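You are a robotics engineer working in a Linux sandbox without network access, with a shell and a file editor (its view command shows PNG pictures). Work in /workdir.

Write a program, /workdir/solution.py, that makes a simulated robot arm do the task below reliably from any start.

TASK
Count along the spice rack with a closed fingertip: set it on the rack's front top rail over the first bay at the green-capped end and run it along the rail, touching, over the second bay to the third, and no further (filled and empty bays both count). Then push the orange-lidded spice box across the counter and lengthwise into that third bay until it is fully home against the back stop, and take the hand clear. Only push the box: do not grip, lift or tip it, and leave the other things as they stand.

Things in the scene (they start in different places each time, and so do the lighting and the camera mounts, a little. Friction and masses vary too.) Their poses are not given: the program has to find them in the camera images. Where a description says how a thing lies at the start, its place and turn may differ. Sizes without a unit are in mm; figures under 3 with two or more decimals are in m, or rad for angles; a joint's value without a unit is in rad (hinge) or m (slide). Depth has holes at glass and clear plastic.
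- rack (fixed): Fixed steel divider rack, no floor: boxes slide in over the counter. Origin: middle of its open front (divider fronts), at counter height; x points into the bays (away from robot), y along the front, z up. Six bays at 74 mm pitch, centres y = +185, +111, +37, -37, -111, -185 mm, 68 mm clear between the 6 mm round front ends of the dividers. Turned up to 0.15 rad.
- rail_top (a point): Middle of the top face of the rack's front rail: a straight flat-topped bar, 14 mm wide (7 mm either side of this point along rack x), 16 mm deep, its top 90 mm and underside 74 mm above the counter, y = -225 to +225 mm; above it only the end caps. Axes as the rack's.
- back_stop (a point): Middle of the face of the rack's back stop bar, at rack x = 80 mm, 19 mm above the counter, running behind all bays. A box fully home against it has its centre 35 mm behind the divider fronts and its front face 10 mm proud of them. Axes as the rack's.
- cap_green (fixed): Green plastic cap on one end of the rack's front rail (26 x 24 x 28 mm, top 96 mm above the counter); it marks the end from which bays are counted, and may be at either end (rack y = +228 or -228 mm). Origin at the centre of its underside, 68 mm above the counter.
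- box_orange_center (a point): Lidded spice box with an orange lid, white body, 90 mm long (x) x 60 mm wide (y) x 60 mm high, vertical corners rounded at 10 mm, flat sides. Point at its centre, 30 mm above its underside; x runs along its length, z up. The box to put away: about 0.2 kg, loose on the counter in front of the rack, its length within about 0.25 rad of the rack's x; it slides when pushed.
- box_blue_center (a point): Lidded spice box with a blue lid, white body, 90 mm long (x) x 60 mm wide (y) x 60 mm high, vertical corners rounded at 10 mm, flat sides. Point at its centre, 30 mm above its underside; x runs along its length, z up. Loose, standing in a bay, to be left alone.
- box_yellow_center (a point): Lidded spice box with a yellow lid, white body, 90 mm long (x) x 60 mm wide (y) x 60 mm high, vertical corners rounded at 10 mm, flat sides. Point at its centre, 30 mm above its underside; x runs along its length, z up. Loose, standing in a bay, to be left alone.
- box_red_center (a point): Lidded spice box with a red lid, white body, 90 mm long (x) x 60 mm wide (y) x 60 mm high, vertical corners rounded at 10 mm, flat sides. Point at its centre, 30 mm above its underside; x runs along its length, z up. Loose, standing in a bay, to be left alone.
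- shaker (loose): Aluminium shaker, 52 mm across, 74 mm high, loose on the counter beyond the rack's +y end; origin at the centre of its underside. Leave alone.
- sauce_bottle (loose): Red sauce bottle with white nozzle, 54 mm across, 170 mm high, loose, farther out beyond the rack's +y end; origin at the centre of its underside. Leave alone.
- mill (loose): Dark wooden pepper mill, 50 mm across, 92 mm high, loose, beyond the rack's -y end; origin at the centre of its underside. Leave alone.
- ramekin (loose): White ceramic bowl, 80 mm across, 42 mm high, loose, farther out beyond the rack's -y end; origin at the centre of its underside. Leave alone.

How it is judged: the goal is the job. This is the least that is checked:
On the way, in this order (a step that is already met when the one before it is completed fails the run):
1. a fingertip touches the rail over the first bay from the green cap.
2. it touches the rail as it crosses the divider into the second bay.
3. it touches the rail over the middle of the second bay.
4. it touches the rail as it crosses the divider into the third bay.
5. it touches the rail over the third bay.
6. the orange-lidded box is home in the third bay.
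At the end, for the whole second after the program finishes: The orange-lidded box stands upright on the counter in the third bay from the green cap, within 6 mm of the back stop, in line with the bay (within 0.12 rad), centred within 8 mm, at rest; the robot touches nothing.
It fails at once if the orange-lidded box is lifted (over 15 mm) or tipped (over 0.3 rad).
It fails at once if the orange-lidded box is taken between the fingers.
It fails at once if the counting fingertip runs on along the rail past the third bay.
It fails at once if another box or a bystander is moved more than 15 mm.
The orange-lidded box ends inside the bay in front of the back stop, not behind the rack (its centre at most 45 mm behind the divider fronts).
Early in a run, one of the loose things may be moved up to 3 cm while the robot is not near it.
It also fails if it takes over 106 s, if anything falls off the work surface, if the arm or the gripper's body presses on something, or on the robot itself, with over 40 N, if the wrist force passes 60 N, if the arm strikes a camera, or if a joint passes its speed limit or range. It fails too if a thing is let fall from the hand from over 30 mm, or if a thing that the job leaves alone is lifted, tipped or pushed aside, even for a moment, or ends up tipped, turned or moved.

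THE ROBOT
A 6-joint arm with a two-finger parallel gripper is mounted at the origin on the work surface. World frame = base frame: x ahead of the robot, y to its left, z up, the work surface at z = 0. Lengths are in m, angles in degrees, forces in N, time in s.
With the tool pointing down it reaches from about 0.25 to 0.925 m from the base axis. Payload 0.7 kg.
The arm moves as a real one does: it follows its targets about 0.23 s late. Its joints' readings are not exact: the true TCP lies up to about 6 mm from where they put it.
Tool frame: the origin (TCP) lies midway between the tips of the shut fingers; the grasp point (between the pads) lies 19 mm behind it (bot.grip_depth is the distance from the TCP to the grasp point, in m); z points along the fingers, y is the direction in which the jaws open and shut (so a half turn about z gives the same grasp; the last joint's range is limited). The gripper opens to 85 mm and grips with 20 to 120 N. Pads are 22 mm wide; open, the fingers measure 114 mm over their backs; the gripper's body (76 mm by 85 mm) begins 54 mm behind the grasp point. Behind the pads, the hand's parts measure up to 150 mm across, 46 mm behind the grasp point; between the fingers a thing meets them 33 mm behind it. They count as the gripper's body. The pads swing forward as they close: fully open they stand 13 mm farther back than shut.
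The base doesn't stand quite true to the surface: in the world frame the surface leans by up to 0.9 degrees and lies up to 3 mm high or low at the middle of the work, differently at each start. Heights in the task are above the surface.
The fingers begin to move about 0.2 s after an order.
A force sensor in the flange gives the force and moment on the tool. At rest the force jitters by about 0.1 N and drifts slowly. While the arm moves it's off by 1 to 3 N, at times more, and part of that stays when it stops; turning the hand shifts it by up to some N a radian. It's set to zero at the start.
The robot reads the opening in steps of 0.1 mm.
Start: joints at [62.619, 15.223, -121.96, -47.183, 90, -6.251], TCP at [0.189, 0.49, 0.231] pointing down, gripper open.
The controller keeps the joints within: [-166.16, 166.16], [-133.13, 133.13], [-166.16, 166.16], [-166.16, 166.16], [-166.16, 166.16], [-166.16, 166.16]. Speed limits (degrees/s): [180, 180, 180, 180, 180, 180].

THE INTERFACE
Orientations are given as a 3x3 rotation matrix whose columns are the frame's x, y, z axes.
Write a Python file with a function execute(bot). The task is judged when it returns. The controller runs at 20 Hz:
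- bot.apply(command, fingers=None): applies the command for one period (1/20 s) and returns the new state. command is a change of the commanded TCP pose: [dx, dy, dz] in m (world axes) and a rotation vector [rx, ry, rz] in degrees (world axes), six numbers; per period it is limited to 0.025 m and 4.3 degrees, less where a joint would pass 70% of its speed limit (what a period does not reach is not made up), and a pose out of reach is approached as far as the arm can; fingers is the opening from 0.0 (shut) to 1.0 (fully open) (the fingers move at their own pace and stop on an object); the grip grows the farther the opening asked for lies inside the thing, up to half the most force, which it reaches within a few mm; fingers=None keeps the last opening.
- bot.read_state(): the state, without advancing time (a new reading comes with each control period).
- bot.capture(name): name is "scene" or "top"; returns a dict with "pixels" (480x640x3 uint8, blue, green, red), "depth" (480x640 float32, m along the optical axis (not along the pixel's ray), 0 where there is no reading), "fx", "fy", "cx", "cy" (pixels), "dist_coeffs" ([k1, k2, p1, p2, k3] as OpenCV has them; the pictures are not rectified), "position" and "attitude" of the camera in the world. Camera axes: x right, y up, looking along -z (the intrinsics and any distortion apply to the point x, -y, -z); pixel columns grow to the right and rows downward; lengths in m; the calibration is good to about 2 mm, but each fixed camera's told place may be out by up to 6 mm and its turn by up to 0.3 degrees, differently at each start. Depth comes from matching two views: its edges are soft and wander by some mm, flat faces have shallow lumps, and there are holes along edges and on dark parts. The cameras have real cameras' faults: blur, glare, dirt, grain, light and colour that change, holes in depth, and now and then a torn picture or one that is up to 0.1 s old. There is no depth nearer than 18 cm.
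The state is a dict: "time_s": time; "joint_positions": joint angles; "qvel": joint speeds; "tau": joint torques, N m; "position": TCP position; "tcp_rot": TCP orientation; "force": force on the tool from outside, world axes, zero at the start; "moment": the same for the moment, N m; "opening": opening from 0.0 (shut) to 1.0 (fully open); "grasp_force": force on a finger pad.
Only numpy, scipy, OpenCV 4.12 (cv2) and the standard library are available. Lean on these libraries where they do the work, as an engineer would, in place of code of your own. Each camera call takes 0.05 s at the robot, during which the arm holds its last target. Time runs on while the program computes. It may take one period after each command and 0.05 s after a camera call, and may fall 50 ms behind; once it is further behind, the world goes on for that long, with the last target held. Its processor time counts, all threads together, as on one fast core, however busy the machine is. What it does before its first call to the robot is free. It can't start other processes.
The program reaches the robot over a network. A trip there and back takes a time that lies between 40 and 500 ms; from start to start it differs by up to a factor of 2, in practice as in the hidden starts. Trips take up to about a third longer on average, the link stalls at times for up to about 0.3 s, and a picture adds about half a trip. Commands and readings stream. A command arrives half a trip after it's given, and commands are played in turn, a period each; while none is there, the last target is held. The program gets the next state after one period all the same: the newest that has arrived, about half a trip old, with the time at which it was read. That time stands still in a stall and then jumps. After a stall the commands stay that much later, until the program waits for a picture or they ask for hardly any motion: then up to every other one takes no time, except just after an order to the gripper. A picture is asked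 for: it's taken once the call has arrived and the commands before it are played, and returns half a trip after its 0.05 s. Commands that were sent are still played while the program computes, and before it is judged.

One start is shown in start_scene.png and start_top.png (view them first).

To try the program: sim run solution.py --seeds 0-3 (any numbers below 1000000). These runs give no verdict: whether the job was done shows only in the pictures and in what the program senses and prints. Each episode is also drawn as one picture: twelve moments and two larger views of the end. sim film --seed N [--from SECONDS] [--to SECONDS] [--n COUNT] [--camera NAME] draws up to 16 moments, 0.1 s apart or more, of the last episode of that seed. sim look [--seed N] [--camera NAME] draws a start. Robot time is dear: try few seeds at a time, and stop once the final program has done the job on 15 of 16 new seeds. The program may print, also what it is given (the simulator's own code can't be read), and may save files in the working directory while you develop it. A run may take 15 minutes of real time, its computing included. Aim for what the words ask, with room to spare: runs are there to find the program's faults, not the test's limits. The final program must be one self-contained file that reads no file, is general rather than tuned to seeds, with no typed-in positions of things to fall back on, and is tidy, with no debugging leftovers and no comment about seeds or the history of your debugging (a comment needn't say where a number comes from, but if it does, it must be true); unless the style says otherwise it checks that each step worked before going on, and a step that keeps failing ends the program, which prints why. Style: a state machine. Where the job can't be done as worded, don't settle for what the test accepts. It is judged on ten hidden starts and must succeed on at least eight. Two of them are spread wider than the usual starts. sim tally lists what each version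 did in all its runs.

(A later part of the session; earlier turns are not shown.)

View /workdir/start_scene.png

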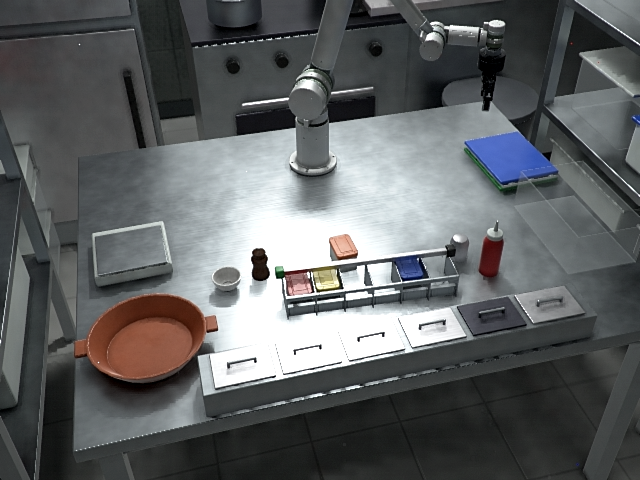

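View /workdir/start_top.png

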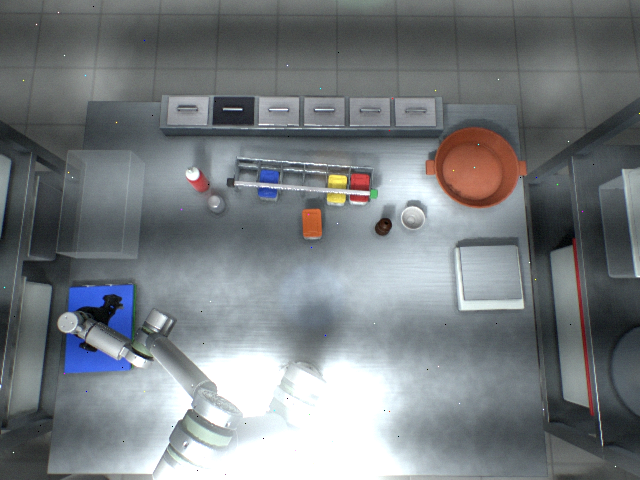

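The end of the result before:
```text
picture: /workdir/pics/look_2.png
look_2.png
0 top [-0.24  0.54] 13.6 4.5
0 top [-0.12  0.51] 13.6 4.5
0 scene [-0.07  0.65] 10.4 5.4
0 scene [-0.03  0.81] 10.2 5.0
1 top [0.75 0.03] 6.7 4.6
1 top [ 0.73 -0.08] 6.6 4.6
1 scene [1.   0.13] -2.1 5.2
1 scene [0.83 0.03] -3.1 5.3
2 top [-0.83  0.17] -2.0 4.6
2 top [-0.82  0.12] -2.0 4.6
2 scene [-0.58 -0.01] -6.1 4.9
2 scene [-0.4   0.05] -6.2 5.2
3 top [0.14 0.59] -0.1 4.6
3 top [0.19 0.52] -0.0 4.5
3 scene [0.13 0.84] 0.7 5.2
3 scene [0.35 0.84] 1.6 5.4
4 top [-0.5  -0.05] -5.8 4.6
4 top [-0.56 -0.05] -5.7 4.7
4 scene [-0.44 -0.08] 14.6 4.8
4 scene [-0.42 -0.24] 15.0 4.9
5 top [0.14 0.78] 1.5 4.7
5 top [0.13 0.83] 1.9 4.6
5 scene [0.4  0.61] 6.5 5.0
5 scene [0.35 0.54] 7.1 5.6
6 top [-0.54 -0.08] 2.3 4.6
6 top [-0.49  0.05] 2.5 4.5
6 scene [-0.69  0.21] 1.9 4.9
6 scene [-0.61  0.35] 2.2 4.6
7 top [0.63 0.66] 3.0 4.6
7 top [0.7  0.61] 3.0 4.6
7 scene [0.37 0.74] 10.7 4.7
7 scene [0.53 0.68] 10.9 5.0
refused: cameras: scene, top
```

```bash
cd /workdir; cat > exp1.py <<'E'
import numpy as np, pickle
from scipy.spatial.transform import Rotation as Rot
def down(yaw): return Rot.from_euler('z',yaw,degrees=True).as_matrix()@np.diag([1.,-1,-1])
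def execute(bot):
    s=bot.read_state(); C=dict(p=s['position'].copy(),R=s['tcp_rot'].copy()); log=[];caps=[]
    def step(p,R,f=0.0):
        s=bot.apply(np.r_[p-C['p'],Rot.from_matrix(R@C['R'].T).as_rotvec(degrees=True)],f);C['p']=p;C['R']=R
        log.append((p.copy(),s));return s
    def move(p,R,v=.25,w=50):
        p=np.array(p,float);p0,R0=C['p'],C['R'];rv=Rot.from_matrix(R@R0.T).as_rotvec()
        n=int(max(np.linalg.norm(p-p0)/v,np.degrees(np.linalg.norm(rv))/w)*20*1.5)+2
        for i in range(1,n+1):
            t=i/n;t=t*t*(3-2*t);step(p0+t*(p-p0),Rot.from_rotvec(rv*t).as_matrix()@R0)
    def hold(n):
        for i in range(n): s=step(C['p'],C['R'])
        return s
    def snap():
        s=hold(14);caps.append((s,[bot.capture('scene') for i in range(2)],bot.capture('top')));print(s['time_s'],(s['position']-C['p']).round(4),s['force'].round(2),s['joint_positions'].round(0))
    move([.45,0,.25],down(0));snap()
    move([.75,-.15,.5],down(-15));snap()
    move([.75,-.15,.5],down(75));snap()
    move([.42,-.1,.15],down(0));move([.42,-.1,.02],down(0));snap()
    f0=hold(2)['force']
    for i in range(200):
        s=step(C['p']+[0,0,-.0002],C['R'])
        if s['force'][2]-f0[2]>4:break
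    hold(20)
    for i in range(12):
        move(C['p']+[0,0,.0003],C['R']);s=hold(8);print((C['p'][2]*1e3).round(2),(s['position'][2]*1e3).round(2),(s['force']-f0).round(1))
    pickle.dump((log,caps),open('/workdir/exp1.pkl','wb'))
E
sim run exp1.py --seeds 3
```

```text
seed 3: ran (34.77 s)
  peaks (forces smoothed over 0.04 s; joint_speed as a share of its limit): {'wrist_N': 39.47, 'joint_speed': 0.29}
  printed:
    4.025 [0.0001 0.0005 0.0005] [-0.08 -1.38 -0.57] [  -7.    5. -131.  -46.   90.   -7.]
    8.1917 [-0.      0.0003  0.0007] [-0.15 -2.46 -0.78] [-16.  35. -42.  14.  90.  -1.]
    12.5583 [0.0002 0.0005 0.0007] [-0.31 -0.15 -0.57] [-16.  35. -41.  14.  90. -91.]
    17.9833 [0.0005 0.0002 0.0012] [ 0.42 -1.67 -0.1 ] [ -21.   46. -146. -102.   90.  -21.]
    -9.1 -7.3 [-22.3   7.   31.8]
    -8.8 -7.31 [-22.1   7.1  31.9]
    -8.5 -7.31 [-22.3   6.8  31.9]
    -8.2 -7.31 [-22.1   6.9  32. ]
    -7.9 -7.3 [-20.2   6.2  30.8]
    -7.6 -7.31 [-20.3   6.3  30.8]
    -7.3 -7.3 [-19.9   6.5  31.5]
    -7.0 -7.29 [-14.8   4.8  25.2]
    -6.7 -7.26 [-10.2   3.1  18.8]
    -6.4 -7.23 [-5.4  1.6 12.7]
    -6.1 -7.21 [-1.3  0.2  6.8]
    -5.8 -7.14 [-0.2  0.2 -0. ]
seed 3 drawn, picture: /workdir/pics/film_9_3.png
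1 run
```

```bash
cd /workdir; cat > an2.py <<'E'
import numpy as np,pickle,cv2
log,caps=pickle.load(open('exp1.pkl','rb'))
def proj(c,P):
    q=(np.atleast_2d(P)-c['position'])@c['attitude']*[1,-1,-1]
    K=np.array([[c['fx'],0,c['cx']],[0,c['fy'],c['cy']],[0,0,1]])
    return cv2.projectPoints(q,np.zeros(3),np.zeros(3),K,c['dist_coeffs'])[0].reshape(-1,2)
t=[]
for s,sc,top in caps:
    c=sc[0];u,v=proj(c,s['position'])[0]
    M=np.array([[6,0,210-6*u],[0,6,520-6*v]]);im=cv2.warpAffine(((c['pixels']/255.)**.6*255).astype(np.uint8),M,(420,600),flags=cv2.INTER_CUBIC);cv2.circle(im,(210,520),3,(0,0,255),-1);t.append(im)
cv2.imwrite('v.png',np.vstack([np.hstack(t),cv2.resize(np.hstack([caps[3][2]['pixels'],caps[3][1][0]['pixels']]),(1680,630))]))
i0=next(i for i,(p,s) in enumerate(log) if p[2]<-.002)
for p,s in log[i0:i0+70]:print(round(s['time_s'],2),(p*1e3).round(2),(s['position']*1e3).round(2),s['force'].round(1))
E
python3 an2.py
```

View /workdir/v.png

View /workdir/pics/film_9_3.png

```text
24.51 [ 420.  -100.    -2.2] [ 4.2014e+02 -9.9640e+01 -1.8000e-01] [ 0.3 -1.6  0.2]
24.56 [ 420.  -100.    -2.4] [ 4.2014e+02 -9.9640e+01 -3.8000e-01] [ 0.4 -1.4 -0. ]
24.61 [ 420.  -100.    -2.6] [420.15 -99.64  -0.57] [ 0.3 -1.4  0. ]
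24.66 [ 420.  -100.    -2.8] [420.14 -99.64  -0.78] [ 0.1 -1.4  0.1]
24.71 [ 420. -100.   -3.] [420.14 -99.64  -0.98] [ 0.4 -1.7  0. ]
24.76 [ 420.  -100.    -3.2] [420.14 -99.65  -1.17] [ 0.1 -1.9  0. ]
24.81 [ 420.  -100.    -3.4] [420.14 -99.64  -1.37] [ 0.2 -1.7 -0.2]
24.86 [ 420.  -100.    -3.6] [420.15 -99.64  -1.57] [ 0.3 -1.5 -0.4]
24.91 [ 420.  -100.    -3.8] [420.15 -99.64  -1.78] [ 0.4 -1.6 -0.3]
24.96 [ 420. -100.   -4.] [420.15 -99.64  -1.97] [ 0.2 -1.7 -0. ]
25.01 [ 420.  -100.    -4.2] [420.15 -99.65  -2.17] [ 0.2 -1.5  0.1]
25.06 [ 420.  -100.    -4.4] [420.14 -99.64  -2.37] [ 0.3 -1.1 -0.1]
25.11 [ 420.  -100.    -4.6] [420.14 -99.64  -2.57] [ 0.3 -1.2 -0.1]
25.16 [ 420.  -100.    -4.8] [420.15 -99.64  -2.77] [ 0.2 -1.4 -0.2]
25.21 [ 420. -100.   -5.] [420.15 -99.64  -2.98] [ 0.2 -1.6  0. ]
25.26 [ 420.  -100.    -5.2] [420.14 -99.64  -3.18] [ 0.4 -1.7 -0.2]
25.31 [ 420.  -100.    -5.4] [420.15 -99.65  -3.37] [ 0.2 -1.5 -0.1]
25.36 [ 420.  -100.    -5.6] [420.14 -99.65  -3.57] [ 0.6 -1.5 -0.1]
25.41 [ 420.  -100.    -5.8] [420.14 -99.64  -3.77] [ 0.3 -1.4 -0.1]
25.46 [ 420. -100.   -6.] [420.15 -99.65  -3.97] [ 0.2 -1.4 -0.1]
25.51 [ 420.  -100.    -6.2] [420.14 -99.64  -4.17] [ 0.3 -1.7  0.1]
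25.56 [ 420.  -100.    -6.4] [420.15 -99.64  -4.37] [ 0.5 -1.5 -0.2]
25.61 [ 420.  -100.    -6.6] [420.14 -99.64  -4.58] [ 0.2 -1.6 -0.2]
25.66 [ 420.  -100.    -6.8] [420.14 -99.64  -4.78] [ 0.4 -1.4  0. ]
25.71 [ 420. -100.   -7.] [420.14 -99.64  -4.97] [ 0.2 -1.9 -0.1]
25.76 [ 420.  -100.    -7.2] [420.14 -99.64  -5.18] [ 0.2 -1.5  0.3]
25.81 [ 420.  -100.    -7.4] [420.14 -99.64  -5.37] [ 0.5 -1.5 -0.1]
25.86 [ 420.  -100.    -7.6] [420.15 -99.65  -5.57] [ 0.6 -1.9 -0. ]
25.91 [ 420.  -100.    -7.8] [420.14 -99.64  -5.77] [ 0.5 -1.8  0.1]
25.96 [ 420. -100.   -8.] [420.15 -99.64  -5.97] [ 0.3 -1.9 -0.3]
26.01 [ 420.  -100.    -8.2] [420.14 -99.64  -6.18] [ 0.4 -1.6 -0.5]
26.06 [ 420.  -100.    -8.4] [420.15 -99.65  -6.37] [ 0.5 -1.9 -0.6]
26.11 [ 420.  -100.    -8.6] [420.14 -99.64  -6.58] [ 0.3 -1.5 -0.2]
26.16 [ 420.  -100.    -8.8] [420.15 -99.64  -6.77] [ 0.6 -1.5 -0.2]
26.21 [ 420. -100.   -9.] [420.14 -99.64  -6.97] [ 0.4 -1.5 -0.2]
26.26 [ 420.  -100.    -9.2] [420.15 -99.64  -7.17] [ 0.1 -1.4  1. ]
26.31 [ 420.  -100.    -9.4] [420.19 -99.64  -7.21] [-4.4 -0.5  7. ]
26.36 [ 420.  -100.    -9.4] [420.21 -99.66  -7.23] [-7.7  0.8 11.6]
26.41 [ 420.  -100.    -9.4] [420.22 -99.67  -7.25] [-10.9   1.8  16.2]
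26.46 [ 420.  -100.    -9.4] [420.25 -99.67  -7.26] [-14.    2.8  20.4]
26.51 [ 420.  -100.    -9.4] [420.26 -99.68  -7.28] [-17.2   3.8  24.8]
26.56 [ 420.  -100.    -9.4] [420.28 -99.69  -7.3 ] [-20.6   4.8  28.9]
26.61 [ 420.  -100.    -9.4] [420.27 -99.69  -7.3 ] [-20.3   4.7  29.1]
26.66 [ 420.  -100.    -9.4] [420.27 -99.69  -7.3 ] [-20.9   5.   30.8]
26.71 [ 420.  -100.    -9.4] [420.28 -99.69  -7.31] [-20.9   5.   31.2]
26.76 [ 420.  -100.    -9.4] [420.28 -99.7   -7.31] [-21.2   5.   31.3]
26.81 [ 420.  -100.    -9.4] [420.29 -99.7   -7.3 ] [-21.2   5.1  31.7]
26.86 [ 420.  -100.    -9.4] [420.28 -99.69  -7.31] [-21.5   5.   31.7]
26.91 [ 420.  -100.    -9.4] [420.29 -99.7   -7.31] [-21.3   5.   32. ]
26.96 [ 420.  -100.    -9.4] [420.28 -99.69  -7.31] [-21.4   4.9  31.9]
27.01 [ 420.  -100.    -9.4] [420.29 -99.69  -7.3 ] [-21.5   5.2  31.9]
27.06 [ 420.  -100.    -9.4] [420.28 -99.7   -7.31] [-21.3   5.   31.8]
27.11 [ 420.  -100.    -9.4] [420.28 -99.7   -7.31] [-21.5   5.   31.9]
27.16 [ 420.  -100.    -9.4] [420.28 -99.69  -7.31] [-21.6   4.8  31.8]
27.21 [ 420.  -100.    -9.4] [420.28 -99.7   -7.31] [-21.4   5.1  32. ]
27.26 [ 420.  -100.    -9.4] [420.28 -99.7   -7.31] [-21.4   4.9  31.8]
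27.31 [ 420.  -100.    -9.4] [420.29 -99.7   -7.31] [-21.5   4.9  32. ]
27.36 [ 420.   -100.     -9.25] [420.29 -99.7   -7.31] [-21.3   5.   31.8]
27.41 [ 420.  -100.    -9.1] [420.28 -99.7   -7.31] [-21.6   4.9  31.8]
27.46 [ 420.  -100.    -9.1] [420.28 -99.69  -7.31] [-21.5   5.   31.8]
27.51 [ 420.  -100.    -9.1] [420.28 -99.69  -7.31] [-21.4   5.2  32. ]
27.56 [ 420.  -100.    -9.1] [420.28 -99.7   -7.31] [-21.4   5.2  31.8]
27.61 [ 420.  -100.    -9.1] [420.29 -99.7   -7.3 ] [-21.4   5.1  32.1]
27.66 [ 420.  -100.    -9.1] [420.29 -99.7   -7.31] [-21.6   4.9  32. ]
27.71 [ 420.  -100.    -9.1] [420.28 -99.7   -7.31] [-21.5   4.9  31.9]
27.76 [ 420.  -100.    -9.1] [420.29 -99.7   -7.31] [-21.3   4.9  31.8]
27.81 [ 420.  -100.    -9.1] [420.29 -99.7   -7.3 ] [-21.6   5.   31.9]
27.86 [ 420.   -100.     -8.95] [420.29 -99.7   -7.31] [-21.4   4.8  32. ]
27.91 [ 420.  -100.    -8.8] [420.29 -99.69  -7.31] [-21.5   4.9  32.1]
27.96 [ 420.  -100.    -8.8] [420.29 -99.7   -7.31] [-21.4   4.9  32.1]
```

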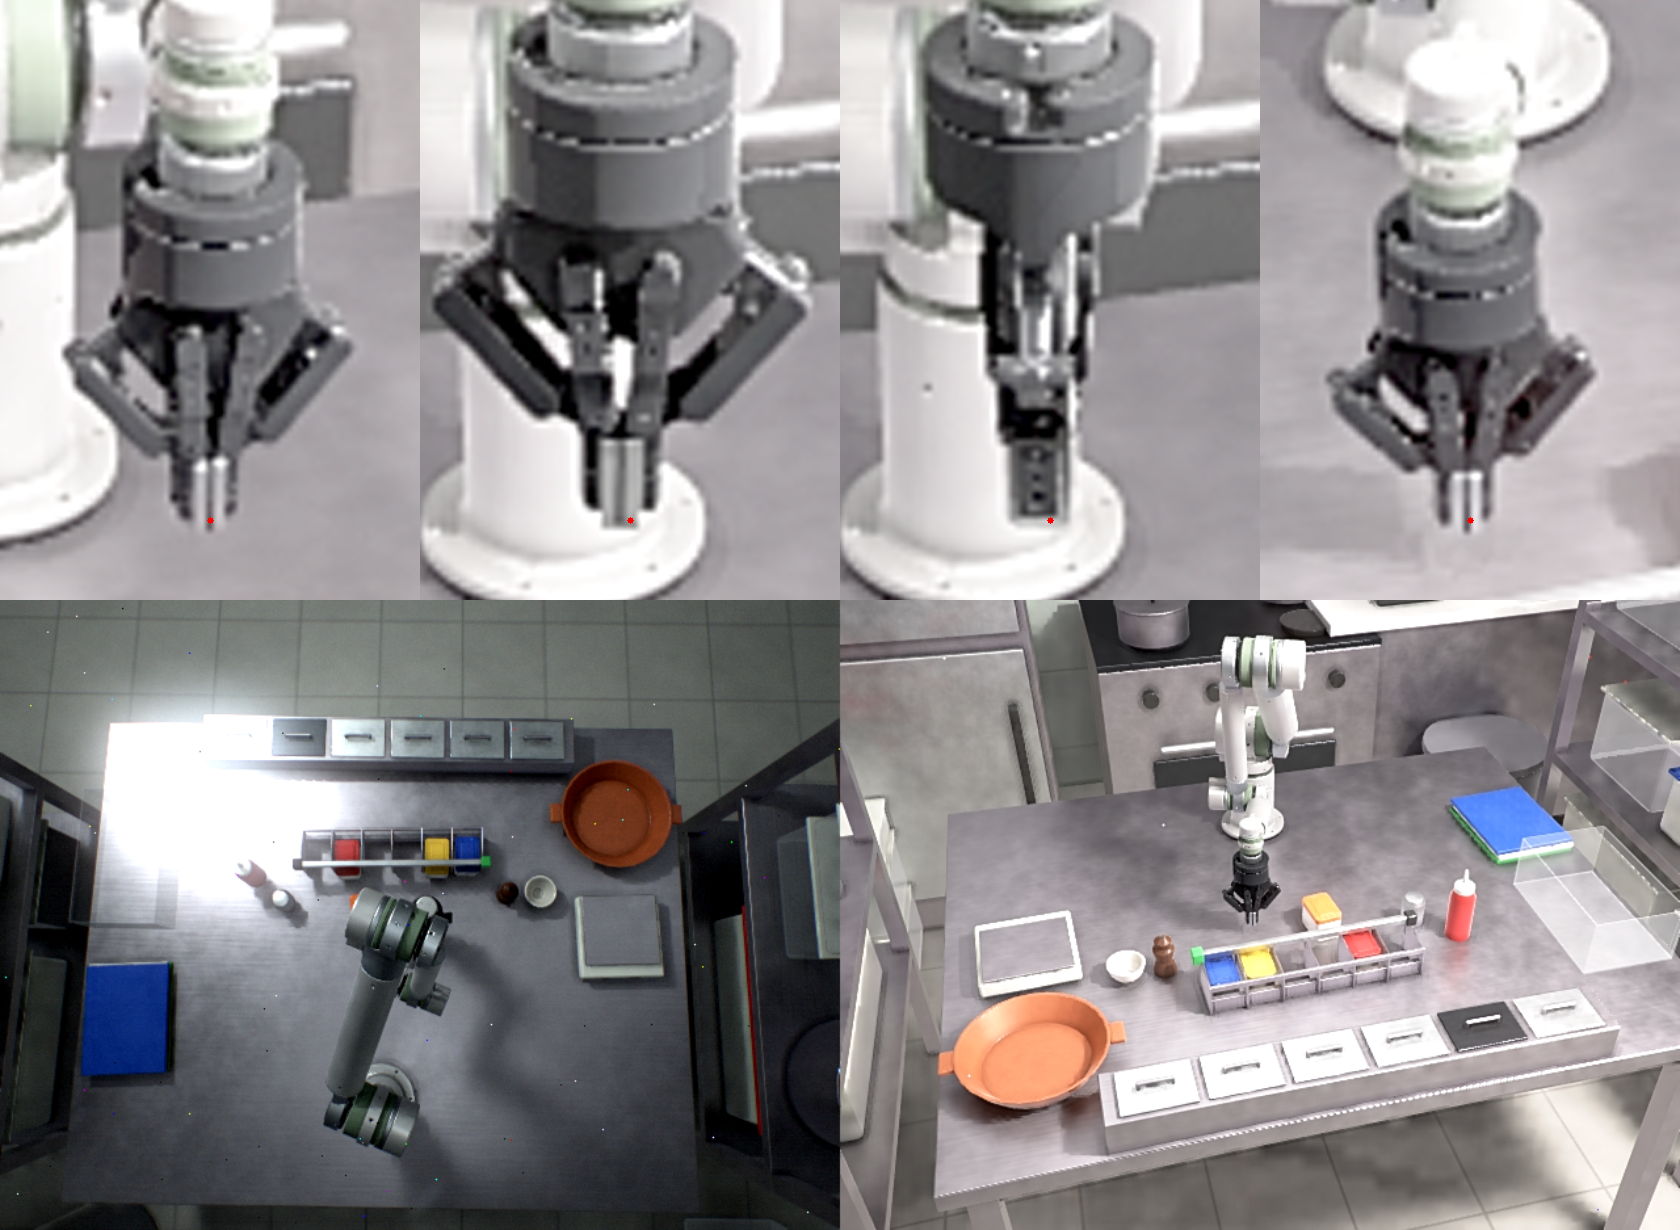

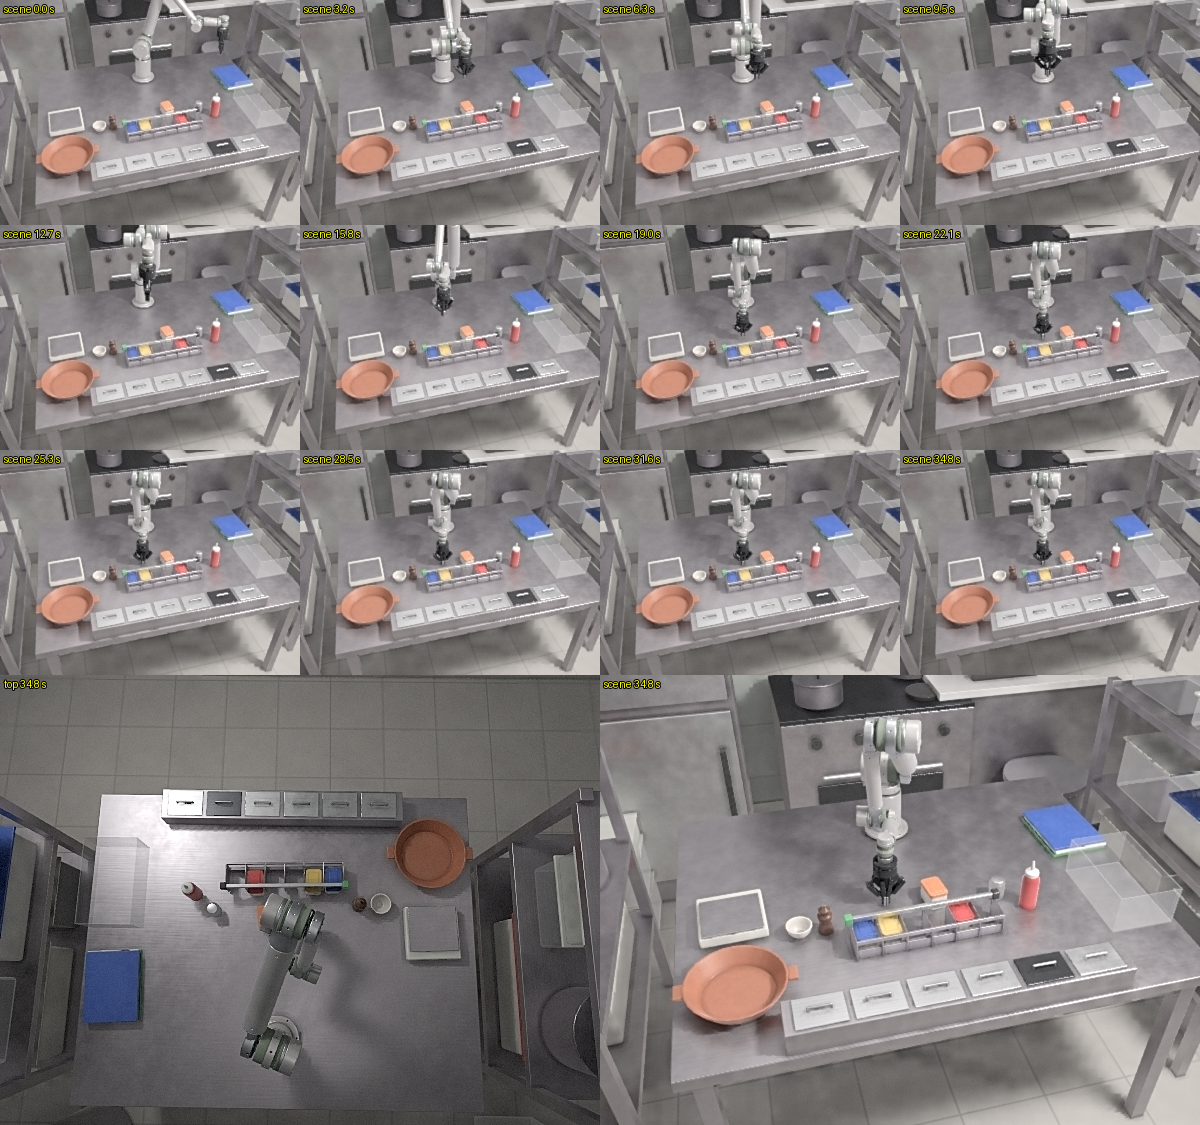

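```bash
cd /workdir; cat > an3.py <<'E'
import numpy as np,pickle
np.set_printoptions(suppress=True,linewidth=200)
log,caps=pickle.load(open('exp1.pkl','rb'))
i0=next(i for i,(p,s) in enumerate(log) if p[2]<-.008)
for p,s in log[i0:i0+14:2]+log[i0+20::10]:print(round(s['time_s'],2),(p[2]*1e3).round(2),(s['position']*1e3).round(2),s['force'].round(1),s['tau'].round(2),s['joint_positions'].round(3),s['moment'].round(2),round(s['opening'],4),round(s['grasp_force'],1))
# kinematics: joint axes from the data
from scipy.optimize import least_squares
from scipy.spatial.transform import Rotation as R
S=[s for p,s in log[:340:6]]
for s in S[::4]: print(s['joint_positions'].round(1),s['position'].round(3),s['tau'].round(1),s['force'].round(1))
E
python3 an3.py
```

```text
26.01 -8.2 [420.14 -99.64  -6.18] [ 0.4 -1.6 -0.5] [  2.45 -12.71   3.58  -3.55   0.49   0.53] [ -20.952   52.177 -145.33  -107.581   90.006  -20.969] [-0.02 -0.   -0.  ] 0.0 0.0
26.11 -8.6 [420.14 -99.64  -6.58] [ 0.3 -1.5 -0.2] [  2.25 -12.71   3.56  -3.55   0.52   0.55] [ -20.952   52.26  -145.319 -107.653   90.007  -20.969] [-0.01  0.01 -0.  ] 0.0 0.0
26.21 -9.0 [420.14 -99.64  -6.97] [ 0.4 -1.5 -0.2] [  2.06 -12.73   3.57  -3.56   0.55   0.51] [ -20.952   52.343 -145.307 -107.724   90.007  -20.969] [-0.    0.   -0.01] 0.0 0.0
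26.31 -9.4 [420.19 -99.64  -7.21] [-4.4 -0.5  7. ] [  1.86 -11.28   3.8   -3.32   0.55   0.54] [ -20.952   52.413 -145.308 -107.824   90.01   -20.97 ] [0.25 0.89 0.01] 0.0 3.7
26.41 -9.4 [420.22 -99.67  -7.25] [-10.9   1.8  16.2] [ 1.84 -8.95  4.04 -3.27  0.53  0.55] [ -20.952   52.448 -145.319 -107.904   90.008  -20.97 ] [0.65 2.11 0.  ] 0.0 8.2
26.51 -9.4 [420.26 -99.68  -7.28] [-17.2   3.8  24.8] [ 1.84 -7.04  4.27 -3.23  0.52  0.54] [ -20.951   52.481 -145.329 -107.981   90.006  -20.97 ] [ 1.05  3.34 -0.01] 0.0 12.6
26.61 -9.4 [420.27 -99.69  -7.3 ] [-20.3   4.7  29.1] [ 1.84 -5.84  4.8  -3.07  0.55  0.53] [ -20.951   52.512 -145.344 -108.059   90.005  -20.97 ] [ 1.22  3.9  -0.  ] 0.0 14.8
27.01 -9.4 [420.29 -99.69  -7.3 ] [-21.5   5.2  31.9] [ 1.83 -5.23  5.18 -2.9   0.56  0.53] [ -20.951   52.548 -145.363 -108.155   90.005  -20.97 ] [1.29 4.13 0.  ] 0.0 16.2
27.51 -9.1 [420.28 -99.69  -7.31] [-21.4   5.2  32. ] [ 1.83 -5.19  5.18 -2.91  0.53  0.53] [ -20.951   52.549 -145.363 -108.157   90.005  -20.97 ] [1.3  4.14 0.01] 0.0 16.2
28.01 -8.8 [420.28 -99.69  -7.3 ] [-21.4   5.   31.9] [ 1.82 -7.77  4.97 -2.54  0.53  0.54] [ -20.951   52.549 -145.364 -108.158   90.004  -20.97 ] [1.3  4.14 0.02] 0.0 16.2
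28.51 -8.5 [420.29 -99.69  -7.31] [-21.4   5.1  32.1] [  1.85 -10.36   4.8   -2.17   0.54   0.55] [ -20.951   52.549 -145.363 -108.158   90.004  -20.969] [1.29 4.15 0.  ] 0.0 16.2
29.01 -8.2 [420.29 -99.7   -7.3 ] [-21.5   5.1  31.9] [  1.85 -12.98   4.62  -1.79   0.52   0.54] [ -20.952   52.549 -145.363 -108.157   90.004  -20.97 ] [1.29 4.13 0.  ] 0.0 16.2
29.51 -7.9 [420.28 -99.7   -7.31] [-21.4   5.1  32.1] [  1.83 -15.58   4.43  -1.4    0.54   0.53] [ -20.952   52.549 -145.363 -108.157   90.004  -20.969] [1.29 4.14 0.01] 0.0 16.2
30.01 -7.6 [420.27 -99.69  -7.3 ] [-19.5   4.3  30.8] [  1.82 -18.18   4.37  -1.01   0.53   0.53] [ -20.951   52.549 -145.366 -108.16    90.005  -20.969] [1.19 3.77 0.01] 0.0 15.7
30.51 -7.3 [420.27 -99.69  -7.3 ] [-19.5   4.4  30.9] [  1.83 -20.8    4.19  -0.63   0.53   0.54] [ -20.951   52.549 -145.366 -108.159   90.005  -20.97 ] [ 1.17  3.77 -0.02] 0.0 15.7
31.01 -7.0 [420.26 -99.69  -7.31] [-19.3   4.3  31.8] [  1.82 -23.43   4.01  -0.31   0.54   0.55] [ -20.951   52.549 -145.365 -108.156   90.005  -20.97 ] [1.15 3.69 0.02] 0.0 16.1
31.51 -6.7 [420.24 -99.67  -7.28] [-13.4   2.4  24.5] [  1.84 -24.68   3.82  -0.4    0.54   0.55] [ -20.952   52.519 -145.355 -108.087   90.007  -20.97 ] [0.81 2.62 0.01] 0.0 12.4
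32.01 -6.4 [420.22 -99.66  -7.26] [-8.8  1.1 18.2] [  1.84 -26.16   3.66  -0.42   0.53   0.54] [ -20.952   52.495 -145.348 -108.031   90.009  -20.969] [0.54 1.72 0.  ] 0.0 9.2
32.51 -6.1 [420.19 -99.64  -7.23] [-4.3 -0.4 11.9] [  1.84 -27.66   3.49  -0.44   0.53   0.53] [ -20.952   52.47  -145.34  -107.974   90.011  -20.969] [ 0.26  0.84 -0.01] 0.0 6.1
33.01 -5.8 [420.15 -99.63  -7.21] [-0.  -1.8  6. ] [  1.84 -29.05   3.33  -0.48   0.53   0.52] [ -20.952   52.445 -145.333 -107.914   90.012  -20.97 ] [-0.02  0.02 -0.02] 0.0 3.1
[  62.6   15.3 -122.   -47.2   90.    -6.3] [0.189 0.489 0.231] [  0.2 -21.7   9.1  -2.5   0.   -0. ] [0. 0. 0.]
[  53.4    9.2 -129.7  -48.9   90.    -4.1] [0.233 0.409 0.235] [ -8.9 -24.9   4.   -3.5  -0.1   0.5] [-0.  -0.  -0.6]
[  16.5   -0.4 -138.6  -48.4   90.    -6.7] [0.362 0.167 0.244] [ -8.2 -15.1  11.   -1.4  -0.1  -0.5] [ 0.3 -0.9 -0. ]
[  -6.8    4.8 -131.3  -46.2   90.    -7.3] [0.448 0.004 0.25 ] [-5.7 -3.8 13.5 -1.5 -0.1  0.5] [-0.3 -1.4 -0.3]
[  -8.1    5.5 -127.   -42.6   90.    -7.2] [ 0.468 -0.009  0.265] [-7.4 -2.6 15.8 -1.4  0.   0.5] [ 0.  -2.  -0.8]
[-13.6  18.4 -82.  -10.5  90.   -3.8] [ 0.646 -0.098  0.414] [-7.  -8.8 18.9 -1.3 -0.   0.5] [-0.2 -1.5 -1.6]
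[-15.6  34.5 -41.8  13.6  90.   -0.6] [ 0.75 -0.15  0.5 ] [ -6.7 -19.1  16.5  -1.5  -0.1   0.5] [-0.1 -1.9 -0.5]
[-15.6  34.6 -41.6  13.7  90.  -13.8] [ 0.75  -0.15   0.501] [ -6.2 -19.   16.6  -1.5  -0.4  -0.6] [ 0.1 -1.5 -1. ]
[-15.6  34.6 -41.6  13.8  90.  -67.2] [ 0.75  -0.15   0.501] [ -6.7 -17.7  16.7  -1.5   0.   -0.6] [ 0.2 -0.4 -1.2]
[-15.6  34.6 -41.5  13.9  90.1 -90.6] [ 0.75  -0.15   0.501] [ -8.1 -18.6  16.3  -1.4   0.5  -0.5] [-0.6  0.  -0.7]
[-16.1  25.7 -66.6  -2.   90.1 -78.7] [ 0.698 -0.141  0.44 ] [ -7.1 -36.8   5.6  -3.7   0.3   0.6] [ 0.5 -0.7  0.2]
[ -18.8   13.8 -120.8  -44.5   90.1  -39.5] [ 0.512 -0.113  0.244] [ -7.  -23.2   4.1  -3.8   0.1   0.6] [ 0.9 -1.6 -0.7]
[ -20.9   22.1 -143.1  -75.6   90.1  -21. ] [ 0.422 -0.1    0.135] [-7.   6.8 -0.  -3.9 -0.5  0.5] [ 0.2 -2.1  0.1]
[ -21.    46.5 -145.9 -102.4   90.   -21. ] [ 0.42  -0.1    0.021] [ -8.  -11.8  -3.8  -3.5  -0.5   0.5] [ 0.9 -2.2  0.1]
[ -21.    47.3 -145.9 -103.2   90.   -21. ] [ 0.42  -0.1    0.017] [ -4.2 -11.9  -1.1  -3.5  -0.6   0.5] [ 0.2 -1.9  0.1]
```

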